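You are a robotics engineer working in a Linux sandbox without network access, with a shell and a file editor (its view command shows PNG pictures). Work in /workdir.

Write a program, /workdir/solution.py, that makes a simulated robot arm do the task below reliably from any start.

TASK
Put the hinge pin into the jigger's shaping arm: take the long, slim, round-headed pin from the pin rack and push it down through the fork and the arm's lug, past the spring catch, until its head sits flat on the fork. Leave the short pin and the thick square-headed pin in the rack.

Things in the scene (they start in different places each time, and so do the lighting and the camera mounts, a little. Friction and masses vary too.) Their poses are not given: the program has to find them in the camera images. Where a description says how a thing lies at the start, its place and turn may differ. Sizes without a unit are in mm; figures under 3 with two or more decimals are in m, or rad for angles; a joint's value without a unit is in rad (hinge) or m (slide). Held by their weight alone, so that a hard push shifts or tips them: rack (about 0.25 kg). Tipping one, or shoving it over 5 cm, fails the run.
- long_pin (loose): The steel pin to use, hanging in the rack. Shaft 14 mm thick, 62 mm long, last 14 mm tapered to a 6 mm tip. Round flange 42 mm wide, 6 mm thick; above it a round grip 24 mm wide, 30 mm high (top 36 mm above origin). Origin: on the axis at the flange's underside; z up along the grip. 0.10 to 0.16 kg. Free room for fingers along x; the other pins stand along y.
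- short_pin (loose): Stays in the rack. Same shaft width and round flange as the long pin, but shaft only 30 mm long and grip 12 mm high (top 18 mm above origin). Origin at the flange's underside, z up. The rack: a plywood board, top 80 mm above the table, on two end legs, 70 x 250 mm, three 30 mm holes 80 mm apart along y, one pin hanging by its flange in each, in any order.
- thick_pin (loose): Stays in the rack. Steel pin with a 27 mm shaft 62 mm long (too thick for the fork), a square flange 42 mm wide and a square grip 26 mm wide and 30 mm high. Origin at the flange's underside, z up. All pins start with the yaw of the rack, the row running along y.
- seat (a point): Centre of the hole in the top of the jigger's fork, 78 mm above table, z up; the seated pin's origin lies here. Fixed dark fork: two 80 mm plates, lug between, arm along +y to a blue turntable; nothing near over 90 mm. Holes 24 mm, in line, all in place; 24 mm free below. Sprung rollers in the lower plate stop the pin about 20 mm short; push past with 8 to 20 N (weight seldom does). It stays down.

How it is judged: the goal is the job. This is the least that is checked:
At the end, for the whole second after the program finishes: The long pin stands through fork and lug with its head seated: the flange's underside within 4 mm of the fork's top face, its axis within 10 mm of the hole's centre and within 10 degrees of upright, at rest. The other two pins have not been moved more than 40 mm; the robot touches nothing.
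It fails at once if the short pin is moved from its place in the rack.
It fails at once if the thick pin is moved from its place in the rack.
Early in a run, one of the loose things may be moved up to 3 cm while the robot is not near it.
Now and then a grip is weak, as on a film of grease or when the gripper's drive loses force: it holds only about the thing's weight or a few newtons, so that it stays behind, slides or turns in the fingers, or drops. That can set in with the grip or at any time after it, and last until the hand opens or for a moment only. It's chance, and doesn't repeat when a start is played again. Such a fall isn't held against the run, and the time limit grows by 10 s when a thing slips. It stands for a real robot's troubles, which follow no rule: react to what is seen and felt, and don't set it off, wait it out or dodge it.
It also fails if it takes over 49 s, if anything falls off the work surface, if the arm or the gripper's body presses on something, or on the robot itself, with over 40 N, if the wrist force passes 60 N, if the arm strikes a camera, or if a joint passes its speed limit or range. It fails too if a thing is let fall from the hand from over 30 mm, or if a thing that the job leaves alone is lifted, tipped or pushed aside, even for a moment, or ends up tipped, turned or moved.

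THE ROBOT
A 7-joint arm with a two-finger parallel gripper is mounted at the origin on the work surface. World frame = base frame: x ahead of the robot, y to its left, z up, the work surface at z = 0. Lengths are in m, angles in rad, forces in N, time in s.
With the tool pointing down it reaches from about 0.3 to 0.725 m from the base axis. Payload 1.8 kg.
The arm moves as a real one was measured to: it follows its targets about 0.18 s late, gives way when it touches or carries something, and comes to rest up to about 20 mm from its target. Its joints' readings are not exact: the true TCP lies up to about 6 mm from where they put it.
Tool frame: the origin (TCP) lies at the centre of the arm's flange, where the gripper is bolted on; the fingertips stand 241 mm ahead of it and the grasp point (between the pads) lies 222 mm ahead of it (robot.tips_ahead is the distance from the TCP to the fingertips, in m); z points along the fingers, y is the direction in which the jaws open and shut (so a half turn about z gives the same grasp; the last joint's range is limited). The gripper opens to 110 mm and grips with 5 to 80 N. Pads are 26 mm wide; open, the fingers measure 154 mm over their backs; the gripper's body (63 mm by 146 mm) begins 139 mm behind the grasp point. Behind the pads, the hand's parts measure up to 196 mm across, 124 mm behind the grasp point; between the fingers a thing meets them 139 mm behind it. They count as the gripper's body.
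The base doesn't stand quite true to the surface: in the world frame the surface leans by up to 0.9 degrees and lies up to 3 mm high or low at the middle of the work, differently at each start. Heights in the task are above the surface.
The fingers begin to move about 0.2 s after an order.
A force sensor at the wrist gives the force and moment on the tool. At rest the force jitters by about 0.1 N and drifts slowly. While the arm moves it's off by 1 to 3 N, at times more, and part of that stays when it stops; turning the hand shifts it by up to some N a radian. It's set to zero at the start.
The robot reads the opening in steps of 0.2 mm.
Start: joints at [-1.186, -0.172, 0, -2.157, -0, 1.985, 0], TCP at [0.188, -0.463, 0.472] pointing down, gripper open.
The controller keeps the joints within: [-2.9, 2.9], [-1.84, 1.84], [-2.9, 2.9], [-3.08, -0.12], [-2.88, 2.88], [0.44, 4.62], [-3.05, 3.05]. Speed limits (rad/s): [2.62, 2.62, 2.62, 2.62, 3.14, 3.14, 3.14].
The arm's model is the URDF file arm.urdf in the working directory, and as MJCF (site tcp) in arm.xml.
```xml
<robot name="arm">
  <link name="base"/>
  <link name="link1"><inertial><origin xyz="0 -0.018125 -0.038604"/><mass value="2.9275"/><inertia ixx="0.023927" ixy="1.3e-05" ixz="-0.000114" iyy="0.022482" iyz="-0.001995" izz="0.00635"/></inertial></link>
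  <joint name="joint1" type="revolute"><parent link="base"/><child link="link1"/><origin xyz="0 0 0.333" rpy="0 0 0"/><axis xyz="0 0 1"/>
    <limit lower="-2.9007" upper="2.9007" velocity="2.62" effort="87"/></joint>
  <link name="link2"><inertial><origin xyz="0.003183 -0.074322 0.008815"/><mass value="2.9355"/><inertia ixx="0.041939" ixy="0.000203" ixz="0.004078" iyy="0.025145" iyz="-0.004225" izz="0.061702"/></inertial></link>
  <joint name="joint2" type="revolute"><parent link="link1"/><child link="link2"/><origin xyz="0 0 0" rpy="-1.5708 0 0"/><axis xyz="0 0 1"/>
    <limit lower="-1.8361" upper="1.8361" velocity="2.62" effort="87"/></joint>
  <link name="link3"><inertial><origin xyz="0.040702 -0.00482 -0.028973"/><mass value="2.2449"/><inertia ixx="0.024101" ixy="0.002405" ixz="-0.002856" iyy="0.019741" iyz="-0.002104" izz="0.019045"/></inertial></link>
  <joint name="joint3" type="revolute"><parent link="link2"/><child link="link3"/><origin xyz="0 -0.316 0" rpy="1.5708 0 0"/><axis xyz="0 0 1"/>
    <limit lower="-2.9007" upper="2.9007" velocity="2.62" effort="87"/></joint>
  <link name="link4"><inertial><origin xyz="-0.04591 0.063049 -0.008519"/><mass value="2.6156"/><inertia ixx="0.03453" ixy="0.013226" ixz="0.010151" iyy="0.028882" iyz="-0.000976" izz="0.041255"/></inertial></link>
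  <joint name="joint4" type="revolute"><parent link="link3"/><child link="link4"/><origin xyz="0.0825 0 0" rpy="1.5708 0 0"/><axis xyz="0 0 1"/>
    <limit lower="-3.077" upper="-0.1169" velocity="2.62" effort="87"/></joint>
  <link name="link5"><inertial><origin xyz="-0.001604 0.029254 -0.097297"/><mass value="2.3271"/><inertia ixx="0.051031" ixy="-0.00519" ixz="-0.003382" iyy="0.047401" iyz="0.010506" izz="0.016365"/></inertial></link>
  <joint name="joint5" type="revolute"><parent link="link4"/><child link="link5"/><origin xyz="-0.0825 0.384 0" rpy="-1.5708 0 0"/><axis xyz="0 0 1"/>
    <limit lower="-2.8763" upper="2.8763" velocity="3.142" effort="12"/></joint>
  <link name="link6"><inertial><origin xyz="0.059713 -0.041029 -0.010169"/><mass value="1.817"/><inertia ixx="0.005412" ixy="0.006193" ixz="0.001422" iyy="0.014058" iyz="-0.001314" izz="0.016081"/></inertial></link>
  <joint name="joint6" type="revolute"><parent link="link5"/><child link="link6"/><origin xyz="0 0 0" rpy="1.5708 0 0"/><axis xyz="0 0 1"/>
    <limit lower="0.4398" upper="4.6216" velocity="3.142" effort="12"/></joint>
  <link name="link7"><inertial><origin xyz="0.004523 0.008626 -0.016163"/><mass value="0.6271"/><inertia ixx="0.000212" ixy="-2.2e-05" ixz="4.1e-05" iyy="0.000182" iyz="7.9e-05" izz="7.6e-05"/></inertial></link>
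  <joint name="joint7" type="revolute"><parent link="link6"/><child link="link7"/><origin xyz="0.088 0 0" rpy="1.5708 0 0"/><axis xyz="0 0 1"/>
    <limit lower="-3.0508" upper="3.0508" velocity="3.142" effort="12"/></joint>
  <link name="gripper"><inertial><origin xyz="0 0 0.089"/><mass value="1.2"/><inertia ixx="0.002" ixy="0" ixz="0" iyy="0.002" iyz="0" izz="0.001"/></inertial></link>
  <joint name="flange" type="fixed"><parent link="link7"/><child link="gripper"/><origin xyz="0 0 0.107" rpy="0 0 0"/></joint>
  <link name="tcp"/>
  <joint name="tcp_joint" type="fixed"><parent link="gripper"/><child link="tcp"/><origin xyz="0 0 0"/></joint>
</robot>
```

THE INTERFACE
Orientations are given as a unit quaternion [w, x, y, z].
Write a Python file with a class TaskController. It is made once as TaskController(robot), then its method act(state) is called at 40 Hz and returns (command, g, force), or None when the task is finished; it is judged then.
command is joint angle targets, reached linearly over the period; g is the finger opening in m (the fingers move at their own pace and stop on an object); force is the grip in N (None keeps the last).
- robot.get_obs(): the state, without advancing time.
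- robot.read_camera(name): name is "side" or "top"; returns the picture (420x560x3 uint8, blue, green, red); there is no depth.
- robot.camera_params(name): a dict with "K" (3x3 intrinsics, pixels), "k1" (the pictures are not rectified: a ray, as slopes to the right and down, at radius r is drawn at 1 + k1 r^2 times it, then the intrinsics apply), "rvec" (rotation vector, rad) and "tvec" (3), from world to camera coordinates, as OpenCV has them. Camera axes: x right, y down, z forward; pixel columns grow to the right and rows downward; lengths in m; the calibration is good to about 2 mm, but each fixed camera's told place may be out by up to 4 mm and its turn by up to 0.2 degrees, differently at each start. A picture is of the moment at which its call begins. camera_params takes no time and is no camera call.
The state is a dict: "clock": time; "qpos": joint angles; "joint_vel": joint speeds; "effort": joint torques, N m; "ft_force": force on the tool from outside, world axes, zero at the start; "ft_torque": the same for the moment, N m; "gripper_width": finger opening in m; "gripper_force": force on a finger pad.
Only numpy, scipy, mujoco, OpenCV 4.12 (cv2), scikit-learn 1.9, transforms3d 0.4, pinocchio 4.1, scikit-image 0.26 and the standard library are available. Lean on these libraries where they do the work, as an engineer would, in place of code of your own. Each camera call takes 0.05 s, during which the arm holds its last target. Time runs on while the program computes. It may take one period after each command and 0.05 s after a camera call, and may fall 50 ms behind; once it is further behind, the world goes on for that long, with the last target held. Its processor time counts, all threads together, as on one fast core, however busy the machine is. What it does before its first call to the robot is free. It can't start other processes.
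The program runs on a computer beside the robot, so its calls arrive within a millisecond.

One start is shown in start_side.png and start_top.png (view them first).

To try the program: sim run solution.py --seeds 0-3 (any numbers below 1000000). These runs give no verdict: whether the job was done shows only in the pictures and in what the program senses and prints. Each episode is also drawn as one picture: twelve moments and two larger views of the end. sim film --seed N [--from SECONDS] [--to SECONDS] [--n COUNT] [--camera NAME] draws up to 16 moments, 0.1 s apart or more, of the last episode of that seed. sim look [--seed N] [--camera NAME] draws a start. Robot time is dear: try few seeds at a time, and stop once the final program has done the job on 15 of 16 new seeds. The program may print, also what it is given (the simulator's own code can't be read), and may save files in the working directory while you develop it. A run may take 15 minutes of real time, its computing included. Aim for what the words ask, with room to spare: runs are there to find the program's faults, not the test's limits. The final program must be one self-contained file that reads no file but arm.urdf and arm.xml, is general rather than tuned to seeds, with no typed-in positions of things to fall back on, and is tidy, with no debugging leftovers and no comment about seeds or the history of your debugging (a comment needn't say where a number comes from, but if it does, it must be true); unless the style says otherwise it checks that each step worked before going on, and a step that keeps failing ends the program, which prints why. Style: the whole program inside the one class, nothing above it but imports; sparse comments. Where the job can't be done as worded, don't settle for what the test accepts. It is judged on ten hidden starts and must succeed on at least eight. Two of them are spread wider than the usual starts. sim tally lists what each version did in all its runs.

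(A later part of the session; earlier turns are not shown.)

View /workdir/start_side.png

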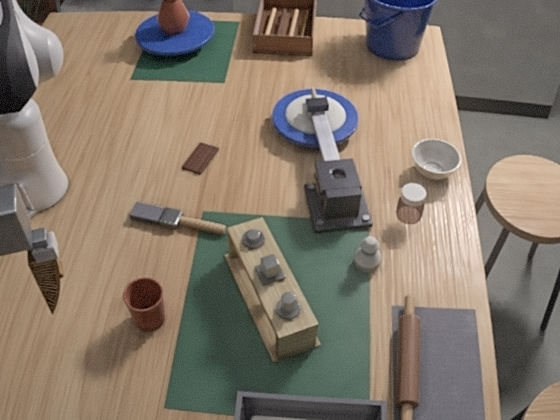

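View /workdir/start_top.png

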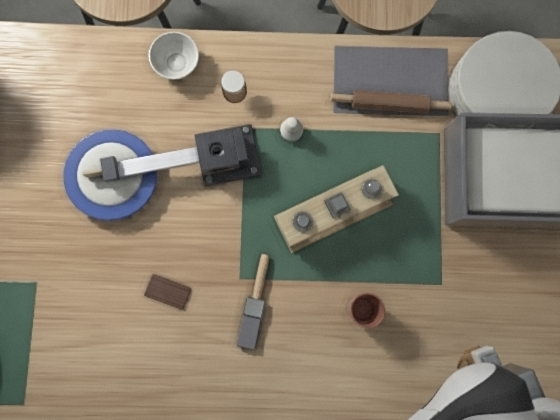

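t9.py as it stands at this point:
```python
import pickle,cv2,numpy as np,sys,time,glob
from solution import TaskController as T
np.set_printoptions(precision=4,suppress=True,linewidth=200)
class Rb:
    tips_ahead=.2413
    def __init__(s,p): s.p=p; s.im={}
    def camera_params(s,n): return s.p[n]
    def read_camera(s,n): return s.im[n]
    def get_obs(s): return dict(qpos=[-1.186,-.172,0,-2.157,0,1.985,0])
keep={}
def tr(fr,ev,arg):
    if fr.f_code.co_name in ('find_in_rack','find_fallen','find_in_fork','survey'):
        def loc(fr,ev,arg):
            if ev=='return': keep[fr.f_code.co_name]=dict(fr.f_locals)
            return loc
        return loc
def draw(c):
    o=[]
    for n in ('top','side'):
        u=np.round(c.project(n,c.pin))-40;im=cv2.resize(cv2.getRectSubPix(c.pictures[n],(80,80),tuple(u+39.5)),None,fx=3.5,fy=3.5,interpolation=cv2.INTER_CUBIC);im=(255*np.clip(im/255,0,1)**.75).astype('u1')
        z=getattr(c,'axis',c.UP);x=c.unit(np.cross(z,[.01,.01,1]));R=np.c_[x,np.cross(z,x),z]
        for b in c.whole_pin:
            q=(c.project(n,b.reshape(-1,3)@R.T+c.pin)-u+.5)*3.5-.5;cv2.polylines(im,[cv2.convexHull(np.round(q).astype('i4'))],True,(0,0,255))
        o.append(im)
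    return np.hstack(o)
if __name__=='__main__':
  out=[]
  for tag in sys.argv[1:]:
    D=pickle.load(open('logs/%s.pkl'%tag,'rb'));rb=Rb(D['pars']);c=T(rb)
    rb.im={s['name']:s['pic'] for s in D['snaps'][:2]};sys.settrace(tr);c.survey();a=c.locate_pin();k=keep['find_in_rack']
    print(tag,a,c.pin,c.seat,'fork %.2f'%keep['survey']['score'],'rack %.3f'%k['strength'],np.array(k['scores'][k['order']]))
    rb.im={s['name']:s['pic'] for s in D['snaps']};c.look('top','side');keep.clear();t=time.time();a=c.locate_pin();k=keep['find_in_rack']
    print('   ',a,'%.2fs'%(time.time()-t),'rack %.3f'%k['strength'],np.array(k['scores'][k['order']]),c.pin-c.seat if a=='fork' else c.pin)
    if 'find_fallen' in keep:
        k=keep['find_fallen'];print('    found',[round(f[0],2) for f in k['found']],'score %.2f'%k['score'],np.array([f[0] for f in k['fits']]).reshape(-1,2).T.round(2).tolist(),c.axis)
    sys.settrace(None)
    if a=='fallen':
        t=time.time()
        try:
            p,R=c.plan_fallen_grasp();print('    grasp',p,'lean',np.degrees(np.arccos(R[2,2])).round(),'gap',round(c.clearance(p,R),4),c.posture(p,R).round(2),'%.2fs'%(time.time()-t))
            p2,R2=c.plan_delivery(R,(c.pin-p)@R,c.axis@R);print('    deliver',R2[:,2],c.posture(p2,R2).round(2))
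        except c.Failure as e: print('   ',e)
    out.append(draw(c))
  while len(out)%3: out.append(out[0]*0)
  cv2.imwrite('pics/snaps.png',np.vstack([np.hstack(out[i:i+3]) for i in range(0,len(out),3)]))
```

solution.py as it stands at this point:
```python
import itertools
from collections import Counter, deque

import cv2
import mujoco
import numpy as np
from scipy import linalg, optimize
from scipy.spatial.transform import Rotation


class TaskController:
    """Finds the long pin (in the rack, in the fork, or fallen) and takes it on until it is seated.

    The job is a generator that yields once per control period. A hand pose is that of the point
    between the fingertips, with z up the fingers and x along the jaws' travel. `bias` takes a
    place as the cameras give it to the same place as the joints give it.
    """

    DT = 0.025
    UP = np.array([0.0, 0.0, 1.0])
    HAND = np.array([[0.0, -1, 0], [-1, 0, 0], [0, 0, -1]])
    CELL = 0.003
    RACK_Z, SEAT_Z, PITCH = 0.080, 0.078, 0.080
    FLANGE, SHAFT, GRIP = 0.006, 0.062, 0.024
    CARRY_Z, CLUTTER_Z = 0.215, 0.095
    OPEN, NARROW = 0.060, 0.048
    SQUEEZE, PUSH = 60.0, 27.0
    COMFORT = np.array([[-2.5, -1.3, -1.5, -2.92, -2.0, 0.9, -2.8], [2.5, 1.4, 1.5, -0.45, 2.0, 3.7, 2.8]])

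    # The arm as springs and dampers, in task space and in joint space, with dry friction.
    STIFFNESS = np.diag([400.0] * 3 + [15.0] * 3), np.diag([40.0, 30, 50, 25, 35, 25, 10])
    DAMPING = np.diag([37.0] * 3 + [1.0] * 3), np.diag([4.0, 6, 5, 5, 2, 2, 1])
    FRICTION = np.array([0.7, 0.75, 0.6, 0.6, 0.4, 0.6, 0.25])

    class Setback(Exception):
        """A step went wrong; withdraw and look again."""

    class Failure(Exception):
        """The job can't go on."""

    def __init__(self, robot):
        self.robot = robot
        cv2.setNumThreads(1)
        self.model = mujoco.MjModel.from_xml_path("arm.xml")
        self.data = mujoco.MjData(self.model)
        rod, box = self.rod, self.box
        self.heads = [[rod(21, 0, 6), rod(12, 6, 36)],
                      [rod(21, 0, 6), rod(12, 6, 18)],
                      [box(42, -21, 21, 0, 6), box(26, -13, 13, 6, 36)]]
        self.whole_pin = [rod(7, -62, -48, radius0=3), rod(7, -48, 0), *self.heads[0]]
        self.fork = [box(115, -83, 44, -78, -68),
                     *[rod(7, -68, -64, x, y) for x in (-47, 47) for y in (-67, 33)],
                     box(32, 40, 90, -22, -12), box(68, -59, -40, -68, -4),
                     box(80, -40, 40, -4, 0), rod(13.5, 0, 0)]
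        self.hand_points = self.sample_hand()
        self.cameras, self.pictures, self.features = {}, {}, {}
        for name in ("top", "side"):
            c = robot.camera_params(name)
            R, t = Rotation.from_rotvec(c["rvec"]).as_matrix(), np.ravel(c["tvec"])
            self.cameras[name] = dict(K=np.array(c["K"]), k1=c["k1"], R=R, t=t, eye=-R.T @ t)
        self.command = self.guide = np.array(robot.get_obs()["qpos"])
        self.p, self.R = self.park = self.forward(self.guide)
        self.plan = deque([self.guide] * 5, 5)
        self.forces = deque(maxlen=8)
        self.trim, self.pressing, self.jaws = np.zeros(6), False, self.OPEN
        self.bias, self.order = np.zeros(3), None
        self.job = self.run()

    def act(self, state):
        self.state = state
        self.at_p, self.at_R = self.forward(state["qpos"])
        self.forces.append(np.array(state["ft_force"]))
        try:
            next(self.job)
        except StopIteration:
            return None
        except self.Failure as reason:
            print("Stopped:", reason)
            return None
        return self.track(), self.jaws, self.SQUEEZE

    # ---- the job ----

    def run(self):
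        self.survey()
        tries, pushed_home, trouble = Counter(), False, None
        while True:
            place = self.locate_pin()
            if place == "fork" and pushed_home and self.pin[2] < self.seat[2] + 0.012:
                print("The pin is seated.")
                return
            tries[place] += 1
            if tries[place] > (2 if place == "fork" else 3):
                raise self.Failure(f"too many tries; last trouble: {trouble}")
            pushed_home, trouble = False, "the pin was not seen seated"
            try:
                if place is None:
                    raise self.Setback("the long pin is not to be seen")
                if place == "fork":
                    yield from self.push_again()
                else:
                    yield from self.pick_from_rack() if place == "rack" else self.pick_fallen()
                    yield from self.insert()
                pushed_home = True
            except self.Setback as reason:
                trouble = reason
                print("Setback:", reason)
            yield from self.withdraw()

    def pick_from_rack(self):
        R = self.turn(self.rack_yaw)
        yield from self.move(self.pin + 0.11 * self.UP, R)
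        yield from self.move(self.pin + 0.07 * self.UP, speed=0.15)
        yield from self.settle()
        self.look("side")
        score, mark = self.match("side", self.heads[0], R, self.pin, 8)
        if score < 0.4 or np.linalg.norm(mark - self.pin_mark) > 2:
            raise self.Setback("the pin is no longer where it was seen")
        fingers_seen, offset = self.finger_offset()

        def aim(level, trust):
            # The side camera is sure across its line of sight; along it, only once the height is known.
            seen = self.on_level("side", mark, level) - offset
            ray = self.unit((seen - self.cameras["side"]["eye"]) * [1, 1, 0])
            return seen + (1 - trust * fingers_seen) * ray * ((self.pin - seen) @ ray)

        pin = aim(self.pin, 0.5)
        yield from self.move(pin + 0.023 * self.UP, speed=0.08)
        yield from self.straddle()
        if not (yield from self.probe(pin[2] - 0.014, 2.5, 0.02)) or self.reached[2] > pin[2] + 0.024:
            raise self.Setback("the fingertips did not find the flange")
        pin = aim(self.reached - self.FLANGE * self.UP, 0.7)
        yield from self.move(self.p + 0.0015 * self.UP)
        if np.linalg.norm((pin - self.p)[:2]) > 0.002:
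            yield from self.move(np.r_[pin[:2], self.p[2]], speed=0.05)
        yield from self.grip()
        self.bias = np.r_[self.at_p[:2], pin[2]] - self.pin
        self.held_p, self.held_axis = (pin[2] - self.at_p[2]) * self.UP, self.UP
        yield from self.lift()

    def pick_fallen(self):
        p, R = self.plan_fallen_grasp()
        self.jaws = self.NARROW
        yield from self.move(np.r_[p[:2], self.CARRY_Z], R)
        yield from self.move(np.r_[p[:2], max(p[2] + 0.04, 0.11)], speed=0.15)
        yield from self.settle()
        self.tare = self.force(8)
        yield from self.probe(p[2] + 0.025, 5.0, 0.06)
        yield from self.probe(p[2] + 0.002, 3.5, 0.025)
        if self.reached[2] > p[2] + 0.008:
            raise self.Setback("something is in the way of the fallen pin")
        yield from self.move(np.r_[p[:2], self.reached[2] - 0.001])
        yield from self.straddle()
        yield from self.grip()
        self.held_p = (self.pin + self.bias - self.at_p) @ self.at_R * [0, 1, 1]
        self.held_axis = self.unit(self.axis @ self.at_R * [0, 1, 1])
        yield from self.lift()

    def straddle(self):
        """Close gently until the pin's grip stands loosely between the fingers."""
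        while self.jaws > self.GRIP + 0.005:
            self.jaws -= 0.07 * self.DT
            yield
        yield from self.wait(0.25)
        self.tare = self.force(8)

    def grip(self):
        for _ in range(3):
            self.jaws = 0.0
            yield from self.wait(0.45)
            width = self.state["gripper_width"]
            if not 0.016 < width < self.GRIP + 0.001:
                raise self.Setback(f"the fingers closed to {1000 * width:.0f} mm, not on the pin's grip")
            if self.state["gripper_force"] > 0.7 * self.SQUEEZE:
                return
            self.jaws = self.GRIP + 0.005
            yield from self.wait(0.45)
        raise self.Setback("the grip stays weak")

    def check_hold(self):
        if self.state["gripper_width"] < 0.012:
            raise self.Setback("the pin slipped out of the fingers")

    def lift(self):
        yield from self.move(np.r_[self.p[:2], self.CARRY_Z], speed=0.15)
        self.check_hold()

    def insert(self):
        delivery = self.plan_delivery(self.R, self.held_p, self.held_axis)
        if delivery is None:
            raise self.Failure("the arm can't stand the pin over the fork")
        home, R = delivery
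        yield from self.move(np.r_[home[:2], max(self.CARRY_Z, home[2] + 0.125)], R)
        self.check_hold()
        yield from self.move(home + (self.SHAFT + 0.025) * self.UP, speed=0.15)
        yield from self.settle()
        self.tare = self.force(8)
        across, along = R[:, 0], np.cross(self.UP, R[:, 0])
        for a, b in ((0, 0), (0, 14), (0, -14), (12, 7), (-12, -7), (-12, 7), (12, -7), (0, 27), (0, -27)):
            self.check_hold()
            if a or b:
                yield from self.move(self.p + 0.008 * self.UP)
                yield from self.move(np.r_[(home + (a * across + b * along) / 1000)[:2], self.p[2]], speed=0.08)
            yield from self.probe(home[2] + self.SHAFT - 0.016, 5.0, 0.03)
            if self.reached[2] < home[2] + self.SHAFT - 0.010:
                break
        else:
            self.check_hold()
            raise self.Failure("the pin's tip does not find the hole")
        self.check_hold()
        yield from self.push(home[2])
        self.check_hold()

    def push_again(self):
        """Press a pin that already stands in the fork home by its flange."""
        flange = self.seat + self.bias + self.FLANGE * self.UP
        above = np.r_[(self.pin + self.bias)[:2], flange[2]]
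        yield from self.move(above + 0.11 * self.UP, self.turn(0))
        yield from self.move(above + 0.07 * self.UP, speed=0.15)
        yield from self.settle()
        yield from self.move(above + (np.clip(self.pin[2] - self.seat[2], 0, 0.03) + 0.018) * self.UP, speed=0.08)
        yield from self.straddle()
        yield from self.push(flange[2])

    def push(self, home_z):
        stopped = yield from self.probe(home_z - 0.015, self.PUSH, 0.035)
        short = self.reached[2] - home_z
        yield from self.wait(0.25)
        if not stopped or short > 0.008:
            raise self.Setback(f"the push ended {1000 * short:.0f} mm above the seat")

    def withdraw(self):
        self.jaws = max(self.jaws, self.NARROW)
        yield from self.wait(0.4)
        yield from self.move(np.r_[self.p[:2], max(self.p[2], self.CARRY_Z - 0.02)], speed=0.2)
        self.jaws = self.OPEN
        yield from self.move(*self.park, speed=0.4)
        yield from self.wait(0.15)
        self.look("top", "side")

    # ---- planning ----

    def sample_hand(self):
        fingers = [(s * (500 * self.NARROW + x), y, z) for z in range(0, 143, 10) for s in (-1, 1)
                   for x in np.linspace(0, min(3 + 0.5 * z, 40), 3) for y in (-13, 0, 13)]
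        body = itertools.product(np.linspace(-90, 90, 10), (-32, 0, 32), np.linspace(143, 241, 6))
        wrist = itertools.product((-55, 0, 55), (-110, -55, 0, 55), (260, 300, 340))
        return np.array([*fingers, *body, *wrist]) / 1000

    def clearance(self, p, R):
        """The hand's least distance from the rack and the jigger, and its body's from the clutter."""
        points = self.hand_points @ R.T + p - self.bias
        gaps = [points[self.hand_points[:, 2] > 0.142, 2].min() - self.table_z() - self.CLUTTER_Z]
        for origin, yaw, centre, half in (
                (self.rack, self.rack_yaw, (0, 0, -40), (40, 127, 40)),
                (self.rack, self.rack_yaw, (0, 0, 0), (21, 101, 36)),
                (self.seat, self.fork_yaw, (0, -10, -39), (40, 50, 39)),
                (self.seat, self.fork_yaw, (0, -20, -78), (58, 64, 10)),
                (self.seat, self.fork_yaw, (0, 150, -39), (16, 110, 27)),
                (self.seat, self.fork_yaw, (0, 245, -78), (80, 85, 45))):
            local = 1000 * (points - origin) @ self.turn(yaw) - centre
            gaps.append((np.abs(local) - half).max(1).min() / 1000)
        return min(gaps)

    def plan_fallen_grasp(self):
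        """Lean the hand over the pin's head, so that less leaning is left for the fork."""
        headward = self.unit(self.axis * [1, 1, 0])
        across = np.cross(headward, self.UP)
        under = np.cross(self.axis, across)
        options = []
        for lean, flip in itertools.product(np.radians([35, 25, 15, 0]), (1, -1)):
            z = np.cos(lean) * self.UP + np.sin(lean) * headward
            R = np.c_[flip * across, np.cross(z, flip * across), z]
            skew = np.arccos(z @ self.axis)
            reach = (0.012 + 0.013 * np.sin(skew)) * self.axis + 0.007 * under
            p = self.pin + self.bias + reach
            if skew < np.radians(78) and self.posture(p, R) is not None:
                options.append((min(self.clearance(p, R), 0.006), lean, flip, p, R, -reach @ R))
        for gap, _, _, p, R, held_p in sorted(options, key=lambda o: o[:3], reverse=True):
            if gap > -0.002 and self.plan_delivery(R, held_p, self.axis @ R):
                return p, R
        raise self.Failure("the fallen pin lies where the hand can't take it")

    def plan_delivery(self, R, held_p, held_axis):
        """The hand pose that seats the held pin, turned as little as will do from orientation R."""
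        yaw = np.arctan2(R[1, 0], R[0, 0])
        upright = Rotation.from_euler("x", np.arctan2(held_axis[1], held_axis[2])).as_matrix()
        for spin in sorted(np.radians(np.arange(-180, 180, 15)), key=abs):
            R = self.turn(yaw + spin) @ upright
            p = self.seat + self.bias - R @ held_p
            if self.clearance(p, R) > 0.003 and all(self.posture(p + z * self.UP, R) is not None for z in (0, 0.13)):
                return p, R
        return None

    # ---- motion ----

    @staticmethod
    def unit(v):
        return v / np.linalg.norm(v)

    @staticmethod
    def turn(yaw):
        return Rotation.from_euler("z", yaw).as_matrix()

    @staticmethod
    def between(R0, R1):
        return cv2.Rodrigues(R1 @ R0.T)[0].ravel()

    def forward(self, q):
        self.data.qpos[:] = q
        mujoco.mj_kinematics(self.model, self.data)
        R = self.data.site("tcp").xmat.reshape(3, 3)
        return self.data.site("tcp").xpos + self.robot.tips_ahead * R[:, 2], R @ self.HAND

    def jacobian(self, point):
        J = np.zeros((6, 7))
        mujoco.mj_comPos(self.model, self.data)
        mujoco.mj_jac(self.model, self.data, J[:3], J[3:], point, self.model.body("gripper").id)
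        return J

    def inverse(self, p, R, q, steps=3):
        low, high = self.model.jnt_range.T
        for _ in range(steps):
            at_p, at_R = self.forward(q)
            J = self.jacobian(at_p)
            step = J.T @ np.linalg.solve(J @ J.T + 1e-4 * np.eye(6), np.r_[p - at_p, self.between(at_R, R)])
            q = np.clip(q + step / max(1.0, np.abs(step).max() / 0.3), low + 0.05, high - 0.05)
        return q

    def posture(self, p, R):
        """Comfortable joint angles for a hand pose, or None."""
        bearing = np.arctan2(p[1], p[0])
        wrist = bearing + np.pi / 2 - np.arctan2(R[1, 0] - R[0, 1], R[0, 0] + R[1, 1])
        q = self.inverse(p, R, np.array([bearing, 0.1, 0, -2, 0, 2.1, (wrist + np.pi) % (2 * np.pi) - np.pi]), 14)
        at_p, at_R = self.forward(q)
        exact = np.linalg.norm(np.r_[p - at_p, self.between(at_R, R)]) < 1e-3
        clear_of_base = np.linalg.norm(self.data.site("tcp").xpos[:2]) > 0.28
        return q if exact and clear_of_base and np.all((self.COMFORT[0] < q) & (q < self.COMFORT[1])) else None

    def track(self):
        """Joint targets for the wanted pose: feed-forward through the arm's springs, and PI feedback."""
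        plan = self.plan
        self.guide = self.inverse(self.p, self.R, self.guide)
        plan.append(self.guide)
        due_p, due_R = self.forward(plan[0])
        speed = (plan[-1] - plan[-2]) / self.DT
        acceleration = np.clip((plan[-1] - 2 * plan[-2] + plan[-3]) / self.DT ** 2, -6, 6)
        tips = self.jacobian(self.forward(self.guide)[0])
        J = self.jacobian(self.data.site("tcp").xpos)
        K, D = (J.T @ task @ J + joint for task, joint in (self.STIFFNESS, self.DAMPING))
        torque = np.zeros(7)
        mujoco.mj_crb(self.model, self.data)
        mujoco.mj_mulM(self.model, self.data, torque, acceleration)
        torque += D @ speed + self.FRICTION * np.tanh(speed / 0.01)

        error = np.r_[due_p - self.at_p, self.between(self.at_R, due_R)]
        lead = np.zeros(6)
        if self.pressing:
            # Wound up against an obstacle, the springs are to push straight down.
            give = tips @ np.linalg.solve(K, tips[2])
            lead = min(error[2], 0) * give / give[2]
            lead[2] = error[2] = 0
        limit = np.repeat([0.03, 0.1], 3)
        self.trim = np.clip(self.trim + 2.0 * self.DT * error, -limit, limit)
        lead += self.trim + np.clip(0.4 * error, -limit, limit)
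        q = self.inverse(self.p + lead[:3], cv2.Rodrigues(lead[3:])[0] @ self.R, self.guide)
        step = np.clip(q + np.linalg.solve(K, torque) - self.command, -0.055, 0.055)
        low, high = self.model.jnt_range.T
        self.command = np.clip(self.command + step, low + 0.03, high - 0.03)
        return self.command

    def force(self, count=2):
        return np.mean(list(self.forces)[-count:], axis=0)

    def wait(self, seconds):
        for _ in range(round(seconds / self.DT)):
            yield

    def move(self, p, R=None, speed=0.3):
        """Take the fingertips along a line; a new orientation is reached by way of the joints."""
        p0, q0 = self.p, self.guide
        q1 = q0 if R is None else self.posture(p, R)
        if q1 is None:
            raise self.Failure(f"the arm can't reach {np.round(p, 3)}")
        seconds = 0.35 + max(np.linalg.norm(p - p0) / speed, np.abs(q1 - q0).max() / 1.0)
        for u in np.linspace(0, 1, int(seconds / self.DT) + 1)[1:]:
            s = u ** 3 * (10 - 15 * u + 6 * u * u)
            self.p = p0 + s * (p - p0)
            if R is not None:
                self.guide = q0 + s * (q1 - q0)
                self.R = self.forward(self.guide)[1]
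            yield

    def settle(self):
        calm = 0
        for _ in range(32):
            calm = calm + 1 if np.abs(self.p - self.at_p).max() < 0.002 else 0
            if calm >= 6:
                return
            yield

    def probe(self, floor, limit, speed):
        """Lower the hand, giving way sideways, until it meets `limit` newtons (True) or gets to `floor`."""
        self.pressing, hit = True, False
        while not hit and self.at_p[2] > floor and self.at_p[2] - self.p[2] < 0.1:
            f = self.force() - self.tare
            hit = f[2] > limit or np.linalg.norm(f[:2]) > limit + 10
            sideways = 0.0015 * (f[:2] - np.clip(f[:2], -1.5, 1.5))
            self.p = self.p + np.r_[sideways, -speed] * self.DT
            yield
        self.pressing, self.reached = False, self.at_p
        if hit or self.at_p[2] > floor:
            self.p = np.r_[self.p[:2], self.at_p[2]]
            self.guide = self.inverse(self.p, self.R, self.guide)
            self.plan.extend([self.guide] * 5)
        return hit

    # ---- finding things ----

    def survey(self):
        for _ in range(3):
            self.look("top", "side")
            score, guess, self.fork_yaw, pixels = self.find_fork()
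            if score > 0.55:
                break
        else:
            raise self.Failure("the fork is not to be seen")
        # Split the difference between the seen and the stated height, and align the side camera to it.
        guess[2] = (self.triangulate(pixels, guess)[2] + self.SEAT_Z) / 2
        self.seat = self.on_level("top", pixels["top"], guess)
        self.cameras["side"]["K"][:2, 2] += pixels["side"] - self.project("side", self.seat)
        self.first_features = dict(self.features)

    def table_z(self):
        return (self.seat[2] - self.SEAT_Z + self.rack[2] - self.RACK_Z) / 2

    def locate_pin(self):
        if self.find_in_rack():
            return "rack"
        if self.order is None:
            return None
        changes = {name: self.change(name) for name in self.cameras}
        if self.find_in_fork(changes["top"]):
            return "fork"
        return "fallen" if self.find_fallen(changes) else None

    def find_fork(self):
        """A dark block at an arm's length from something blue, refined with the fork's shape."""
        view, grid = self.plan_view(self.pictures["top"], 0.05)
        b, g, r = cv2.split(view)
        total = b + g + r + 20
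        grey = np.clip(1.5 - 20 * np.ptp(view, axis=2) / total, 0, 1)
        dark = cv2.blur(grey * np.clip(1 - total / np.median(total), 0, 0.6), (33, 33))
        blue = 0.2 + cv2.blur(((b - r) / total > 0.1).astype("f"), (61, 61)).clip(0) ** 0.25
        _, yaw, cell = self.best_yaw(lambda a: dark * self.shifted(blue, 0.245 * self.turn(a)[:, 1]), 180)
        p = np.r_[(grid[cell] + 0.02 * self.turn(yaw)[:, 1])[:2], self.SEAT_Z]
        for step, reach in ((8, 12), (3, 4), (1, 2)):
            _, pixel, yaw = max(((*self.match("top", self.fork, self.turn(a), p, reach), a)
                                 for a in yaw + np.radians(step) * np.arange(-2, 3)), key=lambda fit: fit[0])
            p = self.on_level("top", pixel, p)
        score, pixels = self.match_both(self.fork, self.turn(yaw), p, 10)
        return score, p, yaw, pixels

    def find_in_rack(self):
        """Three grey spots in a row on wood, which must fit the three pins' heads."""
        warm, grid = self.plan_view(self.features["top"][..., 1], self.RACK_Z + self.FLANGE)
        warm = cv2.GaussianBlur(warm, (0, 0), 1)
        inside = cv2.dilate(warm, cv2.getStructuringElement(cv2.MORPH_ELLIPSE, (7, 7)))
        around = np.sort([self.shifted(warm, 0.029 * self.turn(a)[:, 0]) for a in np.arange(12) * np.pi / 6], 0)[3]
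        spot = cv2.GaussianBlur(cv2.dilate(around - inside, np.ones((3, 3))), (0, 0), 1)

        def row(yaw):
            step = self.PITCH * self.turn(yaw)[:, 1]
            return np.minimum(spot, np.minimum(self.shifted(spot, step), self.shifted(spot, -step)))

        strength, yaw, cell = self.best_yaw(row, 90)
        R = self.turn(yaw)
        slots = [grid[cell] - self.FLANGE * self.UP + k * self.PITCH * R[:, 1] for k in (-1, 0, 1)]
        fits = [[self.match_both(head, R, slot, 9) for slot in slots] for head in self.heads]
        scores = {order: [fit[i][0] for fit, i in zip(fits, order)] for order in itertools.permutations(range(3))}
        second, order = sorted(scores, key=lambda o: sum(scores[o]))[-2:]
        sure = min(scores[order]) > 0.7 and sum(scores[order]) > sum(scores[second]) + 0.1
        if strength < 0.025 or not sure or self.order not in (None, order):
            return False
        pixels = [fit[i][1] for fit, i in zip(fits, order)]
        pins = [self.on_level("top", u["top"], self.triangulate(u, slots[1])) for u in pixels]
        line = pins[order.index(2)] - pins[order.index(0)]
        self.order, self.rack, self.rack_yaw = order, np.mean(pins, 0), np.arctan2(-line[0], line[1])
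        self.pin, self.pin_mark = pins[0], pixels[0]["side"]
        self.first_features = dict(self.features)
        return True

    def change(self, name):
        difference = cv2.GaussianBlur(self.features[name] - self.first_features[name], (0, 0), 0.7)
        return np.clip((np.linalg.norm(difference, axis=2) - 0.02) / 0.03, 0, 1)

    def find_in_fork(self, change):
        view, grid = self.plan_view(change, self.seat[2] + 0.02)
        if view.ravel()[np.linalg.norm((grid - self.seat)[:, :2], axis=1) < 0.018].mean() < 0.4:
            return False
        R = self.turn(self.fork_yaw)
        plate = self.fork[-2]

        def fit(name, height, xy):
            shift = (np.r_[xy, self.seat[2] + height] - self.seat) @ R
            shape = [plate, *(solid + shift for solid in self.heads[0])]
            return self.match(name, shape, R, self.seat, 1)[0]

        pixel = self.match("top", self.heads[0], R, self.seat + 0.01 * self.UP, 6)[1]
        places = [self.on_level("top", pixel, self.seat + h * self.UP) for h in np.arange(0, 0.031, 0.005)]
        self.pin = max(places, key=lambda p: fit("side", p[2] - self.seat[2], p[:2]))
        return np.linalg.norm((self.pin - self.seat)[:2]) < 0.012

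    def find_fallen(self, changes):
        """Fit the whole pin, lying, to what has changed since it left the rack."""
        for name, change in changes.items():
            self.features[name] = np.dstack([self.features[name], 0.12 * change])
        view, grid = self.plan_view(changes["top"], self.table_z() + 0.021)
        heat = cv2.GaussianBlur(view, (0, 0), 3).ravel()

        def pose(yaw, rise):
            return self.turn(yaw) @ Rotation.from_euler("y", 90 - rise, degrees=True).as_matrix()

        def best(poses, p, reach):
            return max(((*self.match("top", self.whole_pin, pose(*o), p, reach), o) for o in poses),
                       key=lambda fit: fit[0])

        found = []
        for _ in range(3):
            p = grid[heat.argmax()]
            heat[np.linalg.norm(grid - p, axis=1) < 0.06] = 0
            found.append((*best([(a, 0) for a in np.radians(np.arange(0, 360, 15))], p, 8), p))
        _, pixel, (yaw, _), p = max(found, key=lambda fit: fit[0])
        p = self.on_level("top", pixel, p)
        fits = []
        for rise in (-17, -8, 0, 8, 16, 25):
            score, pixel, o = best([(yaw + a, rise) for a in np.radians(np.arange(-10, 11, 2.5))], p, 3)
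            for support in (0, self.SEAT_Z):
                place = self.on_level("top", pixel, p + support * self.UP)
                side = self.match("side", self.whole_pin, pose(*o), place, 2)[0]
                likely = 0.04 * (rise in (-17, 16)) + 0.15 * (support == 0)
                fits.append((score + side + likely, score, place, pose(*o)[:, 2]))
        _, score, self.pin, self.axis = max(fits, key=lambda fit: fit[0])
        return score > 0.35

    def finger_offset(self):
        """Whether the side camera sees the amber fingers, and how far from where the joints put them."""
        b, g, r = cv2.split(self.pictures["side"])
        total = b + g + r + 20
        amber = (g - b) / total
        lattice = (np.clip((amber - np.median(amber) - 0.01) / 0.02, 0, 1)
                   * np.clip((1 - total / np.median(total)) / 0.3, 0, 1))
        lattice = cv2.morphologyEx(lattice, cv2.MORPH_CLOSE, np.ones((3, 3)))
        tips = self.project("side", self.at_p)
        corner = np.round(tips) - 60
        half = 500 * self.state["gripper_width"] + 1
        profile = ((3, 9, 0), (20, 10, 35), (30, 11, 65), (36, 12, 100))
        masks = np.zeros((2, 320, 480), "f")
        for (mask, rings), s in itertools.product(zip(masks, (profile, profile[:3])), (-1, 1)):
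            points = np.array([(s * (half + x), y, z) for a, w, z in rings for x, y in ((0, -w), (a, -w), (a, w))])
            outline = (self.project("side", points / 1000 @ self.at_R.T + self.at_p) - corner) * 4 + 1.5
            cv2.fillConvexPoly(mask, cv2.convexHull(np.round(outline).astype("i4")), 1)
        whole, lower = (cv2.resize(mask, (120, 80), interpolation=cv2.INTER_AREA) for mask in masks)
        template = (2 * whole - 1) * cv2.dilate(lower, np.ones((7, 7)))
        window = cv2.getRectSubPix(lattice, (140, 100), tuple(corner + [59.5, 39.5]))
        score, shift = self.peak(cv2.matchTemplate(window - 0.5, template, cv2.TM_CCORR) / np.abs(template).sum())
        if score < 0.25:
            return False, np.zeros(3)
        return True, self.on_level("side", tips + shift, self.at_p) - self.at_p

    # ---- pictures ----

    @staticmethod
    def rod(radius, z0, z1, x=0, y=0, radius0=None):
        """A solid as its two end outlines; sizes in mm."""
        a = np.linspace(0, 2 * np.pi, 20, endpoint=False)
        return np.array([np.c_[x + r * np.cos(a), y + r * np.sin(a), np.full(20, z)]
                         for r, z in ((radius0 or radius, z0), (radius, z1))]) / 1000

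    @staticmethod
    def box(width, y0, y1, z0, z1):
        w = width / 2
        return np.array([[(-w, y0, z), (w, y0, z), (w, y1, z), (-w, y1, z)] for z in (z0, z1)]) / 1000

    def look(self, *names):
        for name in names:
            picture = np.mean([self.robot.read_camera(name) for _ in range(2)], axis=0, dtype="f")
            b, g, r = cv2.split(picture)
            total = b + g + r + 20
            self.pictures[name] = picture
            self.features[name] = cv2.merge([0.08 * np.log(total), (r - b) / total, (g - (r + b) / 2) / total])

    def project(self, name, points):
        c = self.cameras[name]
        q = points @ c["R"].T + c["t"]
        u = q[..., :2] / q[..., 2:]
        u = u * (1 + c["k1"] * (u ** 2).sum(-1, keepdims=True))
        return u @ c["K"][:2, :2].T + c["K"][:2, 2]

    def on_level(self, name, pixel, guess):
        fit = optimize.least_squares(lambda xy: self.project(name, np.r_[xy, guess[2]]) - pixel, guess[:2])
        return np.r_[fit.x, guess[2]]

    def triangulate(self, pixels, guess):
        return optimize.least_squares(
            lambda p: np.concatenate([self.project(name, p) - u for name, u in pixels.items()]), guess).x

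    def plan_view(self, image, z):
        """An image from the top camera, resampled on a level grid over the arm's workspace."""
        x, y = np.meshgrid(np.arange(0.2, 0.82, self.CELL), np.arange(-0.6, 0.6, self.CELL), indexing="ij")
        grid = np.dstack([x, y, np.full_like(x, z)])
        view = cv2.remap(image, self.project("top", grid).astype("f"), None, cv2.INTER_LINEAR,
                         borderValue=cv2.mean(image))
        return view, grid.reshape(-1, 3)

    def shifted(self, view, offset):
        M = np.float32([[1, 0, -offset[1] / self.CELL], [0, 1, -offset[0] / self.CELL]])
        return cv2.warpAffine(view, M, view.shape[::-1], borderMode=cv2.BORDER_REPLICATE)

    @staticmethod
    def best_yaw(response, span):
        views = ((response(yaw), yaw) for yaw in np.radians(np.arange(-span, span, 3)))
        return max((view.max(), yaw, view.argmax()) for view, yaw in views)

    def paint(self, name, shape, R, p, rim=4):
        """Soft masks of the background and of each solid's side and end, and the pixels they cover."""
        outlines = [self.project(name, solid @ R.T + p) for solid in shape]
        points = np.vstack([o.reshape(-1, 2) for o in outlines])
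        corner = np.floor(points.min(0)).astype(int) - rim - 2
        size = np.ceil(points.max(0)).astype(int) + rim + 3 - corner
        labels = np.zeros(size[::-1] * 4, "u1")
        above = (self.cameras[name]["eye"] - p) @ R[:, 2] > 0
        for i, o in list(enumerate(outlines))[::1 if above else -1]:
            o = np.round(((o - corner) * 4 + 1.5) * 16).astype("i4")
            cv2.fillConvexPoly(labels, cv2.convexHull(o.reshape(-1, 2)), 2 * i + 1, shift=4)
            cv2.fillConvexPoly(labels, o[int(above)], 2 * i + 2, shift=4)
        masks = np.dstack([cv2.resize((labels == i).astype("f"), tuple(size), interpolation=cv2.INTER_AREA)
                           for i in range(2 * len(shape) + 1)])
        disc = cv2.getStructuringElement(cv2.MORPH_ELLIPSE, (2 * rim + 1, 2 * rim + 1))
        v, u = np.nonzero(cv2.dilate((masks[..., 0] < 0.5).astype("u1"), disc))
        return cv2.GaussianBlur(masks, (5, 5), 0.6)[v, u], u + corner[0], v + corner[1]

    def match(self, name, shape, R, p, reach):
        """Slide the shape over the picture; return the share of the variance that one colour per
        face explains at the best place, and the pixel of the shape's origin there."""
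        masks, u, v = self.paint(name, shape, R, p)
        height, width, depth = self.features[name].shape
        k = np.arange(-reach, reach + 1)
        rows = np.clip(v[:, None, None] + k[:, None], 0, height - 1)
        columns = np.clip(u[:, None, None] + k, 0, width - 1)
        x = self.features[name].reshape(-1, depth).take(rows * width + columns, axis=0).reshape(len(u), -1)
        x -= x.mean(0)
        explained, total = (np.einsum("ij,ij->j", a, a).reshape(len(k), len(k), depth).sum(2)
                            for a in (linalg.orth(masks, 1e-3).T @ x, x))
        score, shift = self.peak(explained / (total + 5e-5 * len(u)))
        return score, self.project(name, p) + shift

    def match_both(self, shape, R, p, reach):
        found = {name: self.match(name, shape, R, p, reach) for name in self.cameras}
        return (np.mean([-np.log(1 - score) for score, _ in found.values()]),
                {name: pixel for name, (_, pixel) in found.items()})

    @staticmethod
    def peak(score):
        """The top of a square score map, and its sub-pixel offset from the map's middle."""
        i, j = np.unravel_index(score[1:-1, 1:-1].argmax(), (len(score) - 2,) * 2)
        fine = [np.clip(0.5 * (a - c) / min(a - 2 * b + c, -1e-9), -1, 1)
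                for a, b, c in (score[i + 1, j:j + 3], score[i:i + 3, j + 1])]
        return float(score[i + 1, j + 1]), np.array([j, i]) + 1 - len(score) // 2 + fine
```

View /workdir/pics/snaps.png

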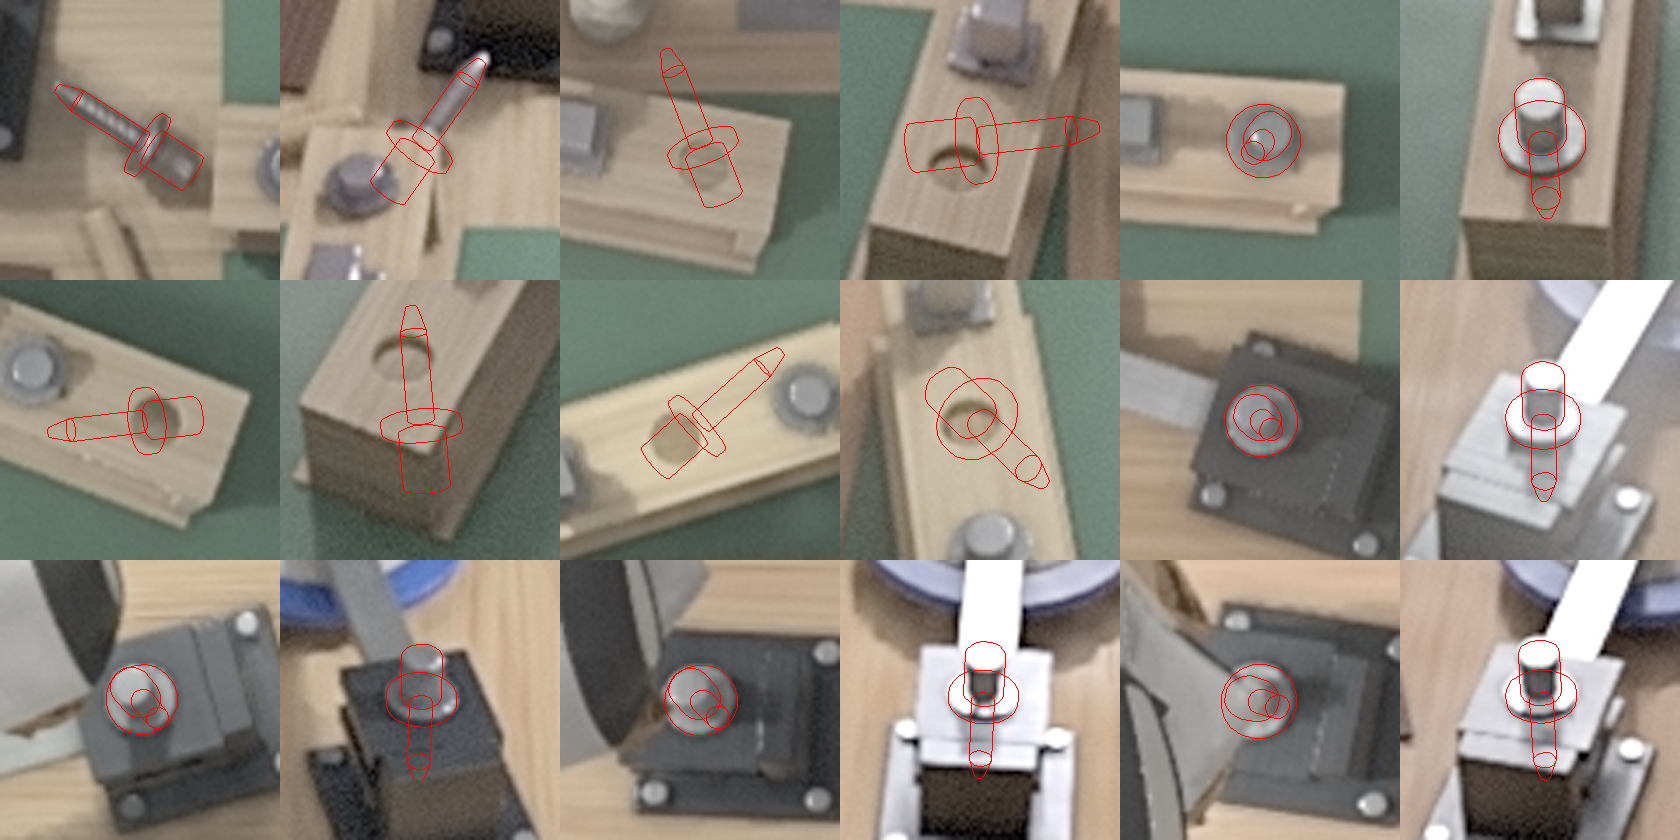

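```bash
cd /workdir; cat > ed3.py <<'E'
s=open('solution.py').read()
def cut(a,b,new):
    global s
    i=s.index(a);j=s.index(b,i) if b else len(s);s=s[:i]+new+s[j:]
cut("    def change(","    def find_in_fork",'''    def change(self, name):
        """What differs, from 0 to 1, since the pin was last seen in the rack; the emptied place aside."""
        difference = cv2.GaussianBlur(self.features[name] - self.racked_features[name], (0, 0), 0.7)
        change = np.clip((np.linalg.norm(difference, axis=2) - 0.02) / 0.03, 0, 1)
        _, u, v = self.paint(name, self.heads[0], np.eye(3), self.slot)
        change[v.clip(0, change.shape[0] - 1), u.clip(0, change.shape[1] - 1)] = 0
        return change

''')
s=s.replace('''        self.first_features = dict(self.features)

    def table_z''','''
    def table_z''')
s=s.replace('''        self.pin, self.pin_mark = pins[0], pixels[0]["side"]
        self.first_features = dict(self.features)''','''        self.pin = self.slot = pins[0]
        self.pin_mark, self.racked_features = pixels[0]["side"], dict(self.features)''')
cut("        def best(poses","    def finger_offset",'''        def fit(name, R, p, reach):
            score, pixel = self.match(name, self.whole_pin, R, p, reach)
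            masks, u, v = self.paint(name, self.whole_pin, R, self.on_level(name, pixel, p))
            changed = ndimage.map_coordinates(changes[name], [v, u], order=0)
            return score * np.average(changed, weights=1 - masks[:, 0]), pixel

        def best(yaws, rise, p, reach):
            return max(((*fit("top", pose(yaw, rise), p, reach), yaw) for yaw in yaws), key=lambda f: f[0])

        found = []
        for _ in range(2):
            p = grid[heat.argmax()]
            heat[np.linalg.norm(grid - p, axis=1) < 0.06] = 0
            found.append((*best(np.radians(np.arange(0, 360, 15)), 0, p, 10), p))
        _, pixel, yaw, p = max(found, key=lambda f: f[0])
        p = self.on_level("top", pixel, p)
        fits = []
        for rise in (-17, -8, 0, 8, 16, 25):
            score, pixel, fine = best(yaw + np.radians(np.arange(-9, 10, 3)), rise, p, 3)
            for support in (0, self.SEAT_Z):
                place = self.on_level("top", pixel, p + support * self.UP)
                likely = 0.03 * (rise in (-17, 16)) + 0.1 * (support == 0)
                total = score + fit("side", pose(fine, rise), place, 2)[0] + likely
                fits.append((total, score, place, pose(fine, rise)[:, 2]))
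        _, score, self.pin, self.axis = max(fits, key=lambda f: f[0])
        return score > 0.25

''')
s=s.replace("import linalg, optimize","import linalg, ndimage, optimize")
open('solution.py','w').write(s)
E
python3 ed3.py; OMP_NUM_THREADS=1 python3 t9.py 0.3573 0.3984 0.3855 0.3689
```

View /workdir/pics/snaps.png

```text
0.3573 rack [ 0.4373 -0.2346  0.0746] [0.5302 0.1677 0.08  ] fork 1.33 rack 0.076 [1.6265 1.9104 1.4425]
    fallen 0.55s rack 0.039 [0.4291 1.9086 0.4664] [0.4703 0.0174 0.02  ]
    found [np.float32(0.34), np.float32(0.49)] score 0.53 [[0.8299999833106995, 0.7900000214576721, 0.7799999713897705, 0.6800000071525574, 0.6700000166893005, 0.5899999737739563], [0.5699999928474426, 0.5299999713897705, 0.5400000214576721, 0.5199999809265137, 0.5400000214576721, 0.4699999988079071]] [-0.5208 -0.802  -0.2924]
    the fallen pin lies where the hand can't take it
0.3984 rack [ 0.6544 -0.2054  0.0802] [0.494  0.1432 0.0808] fork 1.37 rack 0.063 [1.5415 1.7937 1.4462]
    fallen 0.58s rack 0.032 [0.6211 0.8334 0.8551] [ 0.2171 -0.5589  0.0223]
    found [np.float32(0.36), np.float32(0.33)] score 0.42 [[0.4000000059604645, 0.41999998688697815, 0.4699999988079071, 0.5, 0.550000011920929, 0.5199999809265137], [0.30000001192092896, 0.3199999928474426, 0.3700000047683716, 0.4000000059604645, 0.44999998807907104, 0.41999998688697815]] [-0.1005  0.956   0.2756]
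    grasp [ 0.2147 -0.5361  0.0216] lean 25.0 gap 0.0414 [-0.99  0.19 -0.28 -2.5  -0.91  3.09  1.12] 0.01s
    deliver [ 0.0789 -0.7506  0.6561] [ 0.01  0.24 -0.18 -2.2   0.93  1.93  0.71]
0.3855 rack [ 0.5246 -0.2449  0.077 ] [0.6373 0.1045 0.0766] fork 1.39 rack 0.070 [1.9001 1.9502 1.5874]
    fallen 0.59s rack 0.027 [0.4169 0.38   0.4603] [ 0.2174 -0.5746  0.0188]
    found [np.float32(0.35), np.float32(0.29)] score 0.40 [[0.4000000059604645, 0.41999998688697815, 0.46000000834465027, 0.49000000953674316, 0.5299999713897705, 0.47999998927116394], [0.30000001192092896, 0.3199999928474426, 0.36000001430511475, 0.38999998569488525, 0.4300000071525574, 0.3799999952316284]] [-0.2488  0.9285  0.2756]
    grasp [ 0.2119 -0.554   0.0176] lean 35.0 gap 0.0236 [-0.66  0.32 -0.53 -2.66 -0.12  3.55  0.32] 0.01s
    deliver [ 0.1629 -0.6079  0.7771] [-0.12  0.63 -0.02 -1.52  0.65  1.79  0.92]
0.3689 rack [ 0.4564 -0.2063  0.082 ] [0.6069 0.1241 0.0796] fork 1.53 rack 0.072 [1.6017 1.7917 1.2561]
    fallen 0.59s rack 0.024 [0.4819 0.443  0.5733] [ 0.2386 -0.5612  0.0224]
    found [np.float32(0.34), np.float32(0.32)] score 0.41 [[0.3700000047683716, 0.4099999964237213, 0.44999998807907104, 0.47999998927116394, 0.5400000214576721, 0.5299999713897705], [0.27000001072883606, 0.3100000023841858, 0.3499999940395355, 0.3799999952316284, 0.4399999976158142, 0.4300000071525574]] [-0.1504  0.9494  0.2756]
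    grasp [ 0.235  -0.5386  0.0217] lean 25.0 gap 0.0414 [-0.93  0.21 -0.29 -2.49 -0.81  3.1   1.01] 0.01s
    deliver [ 0.1181 -0.7454  0.6561] [-0.14  0.56 -0.04 -1.71  0.84  1.79  0.83]
```

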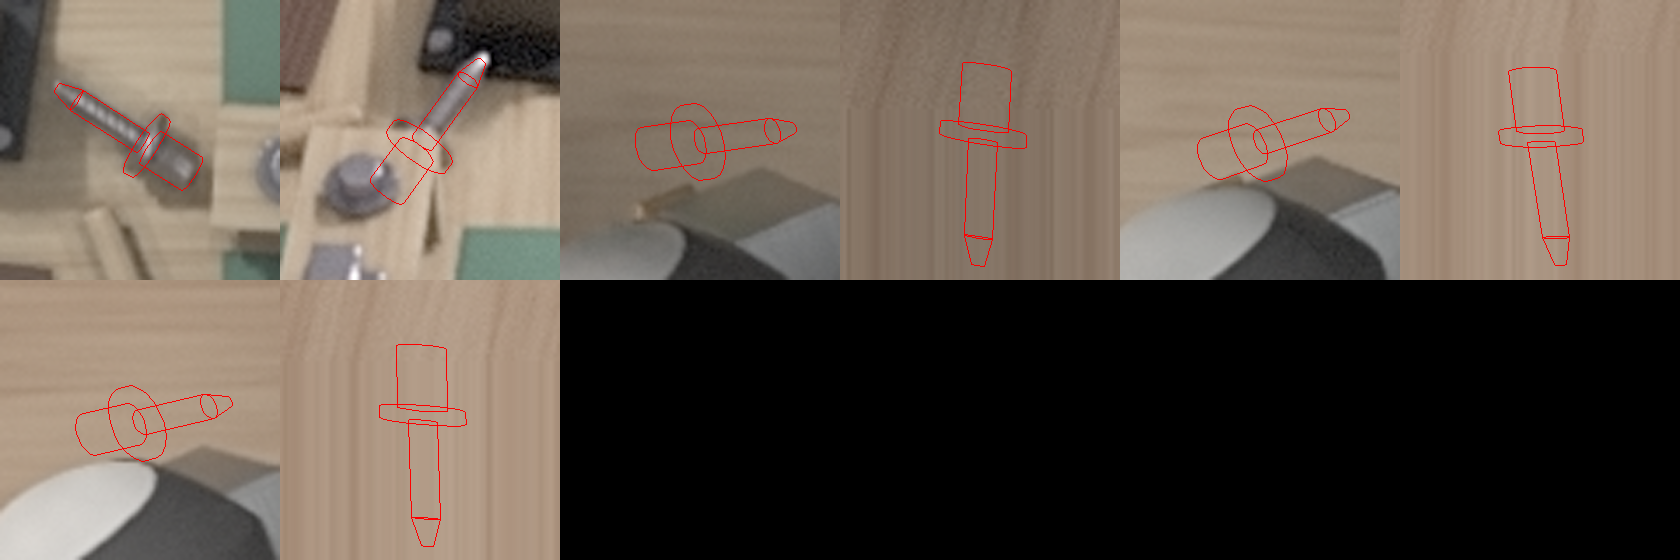

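```bash
cd /workdir; python3 - <<'E'
s=open('solution.py').read()
s=s.replace('''        heat = cv2.GaussianBlur(view, (0, 0), 3).ravel()
''','''        heat = cv2.GaussianBlur(view, (0, 0), 3).ravel()
        heat[np.linalg.norm((grid - self.park[0])[:, :2], axis=1) < 0.19] = 0
''')
open('solution.py','w').write(s)
s=open('t9.py').read()
s=s.replace("[round(f[0],2) for","[round(float(f[0]),2) for").replace("np.array([f[0] for f in k['fits']])","np.array([float(f[0]) for f in k['fits']])")
open('t9.py','w').write(s)
E
OMP_NUM_THREADS=1 python3 t9.py 0.3573 0.3984 0.3855 0.3689
```

View /workdir/pics/snaps.png

```text
0.3573 rack [ 0.4373 -0.2346  0.0746] [0.5302 0.1677 0.08  ] fork 1.33 rack 0.076 [1.6265 1.9104 1.4425]
    fallen 0.56s rack 0.039 [0.4291 1.9086 0.4664] [0.4703 0.0174 0.02  ]
    found [0.49, 0.33] score 0.53 [[0.83, 0.79, 0.78, 0.68, 0.67, 0.59], [0.57, 0.53, 0.54, 0.52, 0.54, 0.47]] [-0.5208 -0.802  -0.2924]
    the fallen pin lies where the hand can't take it
0.3984 rack [ 0.6544 -0.2054  0.0802] [0.494  0.1432 0.0808] fork 1.37 rack 0.063 [1.5415 1.7937 1.4462]
    fallen 0.58s rack 0.032 [0.6211 0.8334 0.8551] [ 0.5144 -0.0231  0.0223]
    found [0.33, 0.19] score 0.34 [[0.69, 0.7, 0.72, 0.74, 0.79, 0.78], [0.39, 0.37, 0.37, 0.37, 0.46, 0.45]] [0.     0.9613 0.2756]
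    grasp [ 0.5144 -0.0018  0.0212] lean 35.0 gap 0.0148 [ 0.25  0.34  0.06 -2.16 -0.74  2.15  2.41] 0.01s
    deliver [-0.     -0.6293  0.7771] [ 0.09  0.09 -0.16 -2.33  0.87  2.15  0.91]
0.3855 rack [ 0.5246 -0.2449  0.077 ] [0.6373 0.1045 0.0766] fork 1.39 rack 0.070 [1.9001 1.9502 1.5874]
    fallen 0.57s rack 0.027 [0.4169 0.38   0.4603] [ 0.6257 -0.0111  0.0188]
    found [0.29, 0.16] score 0.30 [[0.65, 0.62, 0.61, 0.61, 0.62, 0.58], [0.4, 0.35, 0.34, 0.33, 0.37, 0.34]] [ 0.3427 -0.8928 -0.2924]
    the fallen pin lies where the hand can't take it
0.3689 rack [ 0.4564 -0.2063  0.082 ] [0.6069 0.1241 0.0796] fork 1.53 rack 0.072 [1.6017 1.7917 1.2561]
    fallen 0.53s rack 0.024 [0.4819 0.443  0.5733] [0.6454 0.2472 0.0224]
    found [0.32, 0.2] score 0.35 [[0.66, 0.67, 0.63, 0.64, 0.66, 0.62], [0.42, 0.4, 0.38, 0.38, 0.39, 0.37]] [ 0.3549  0.9245 -0.1392]
    the fallen pin lies where the hand can't take it
```

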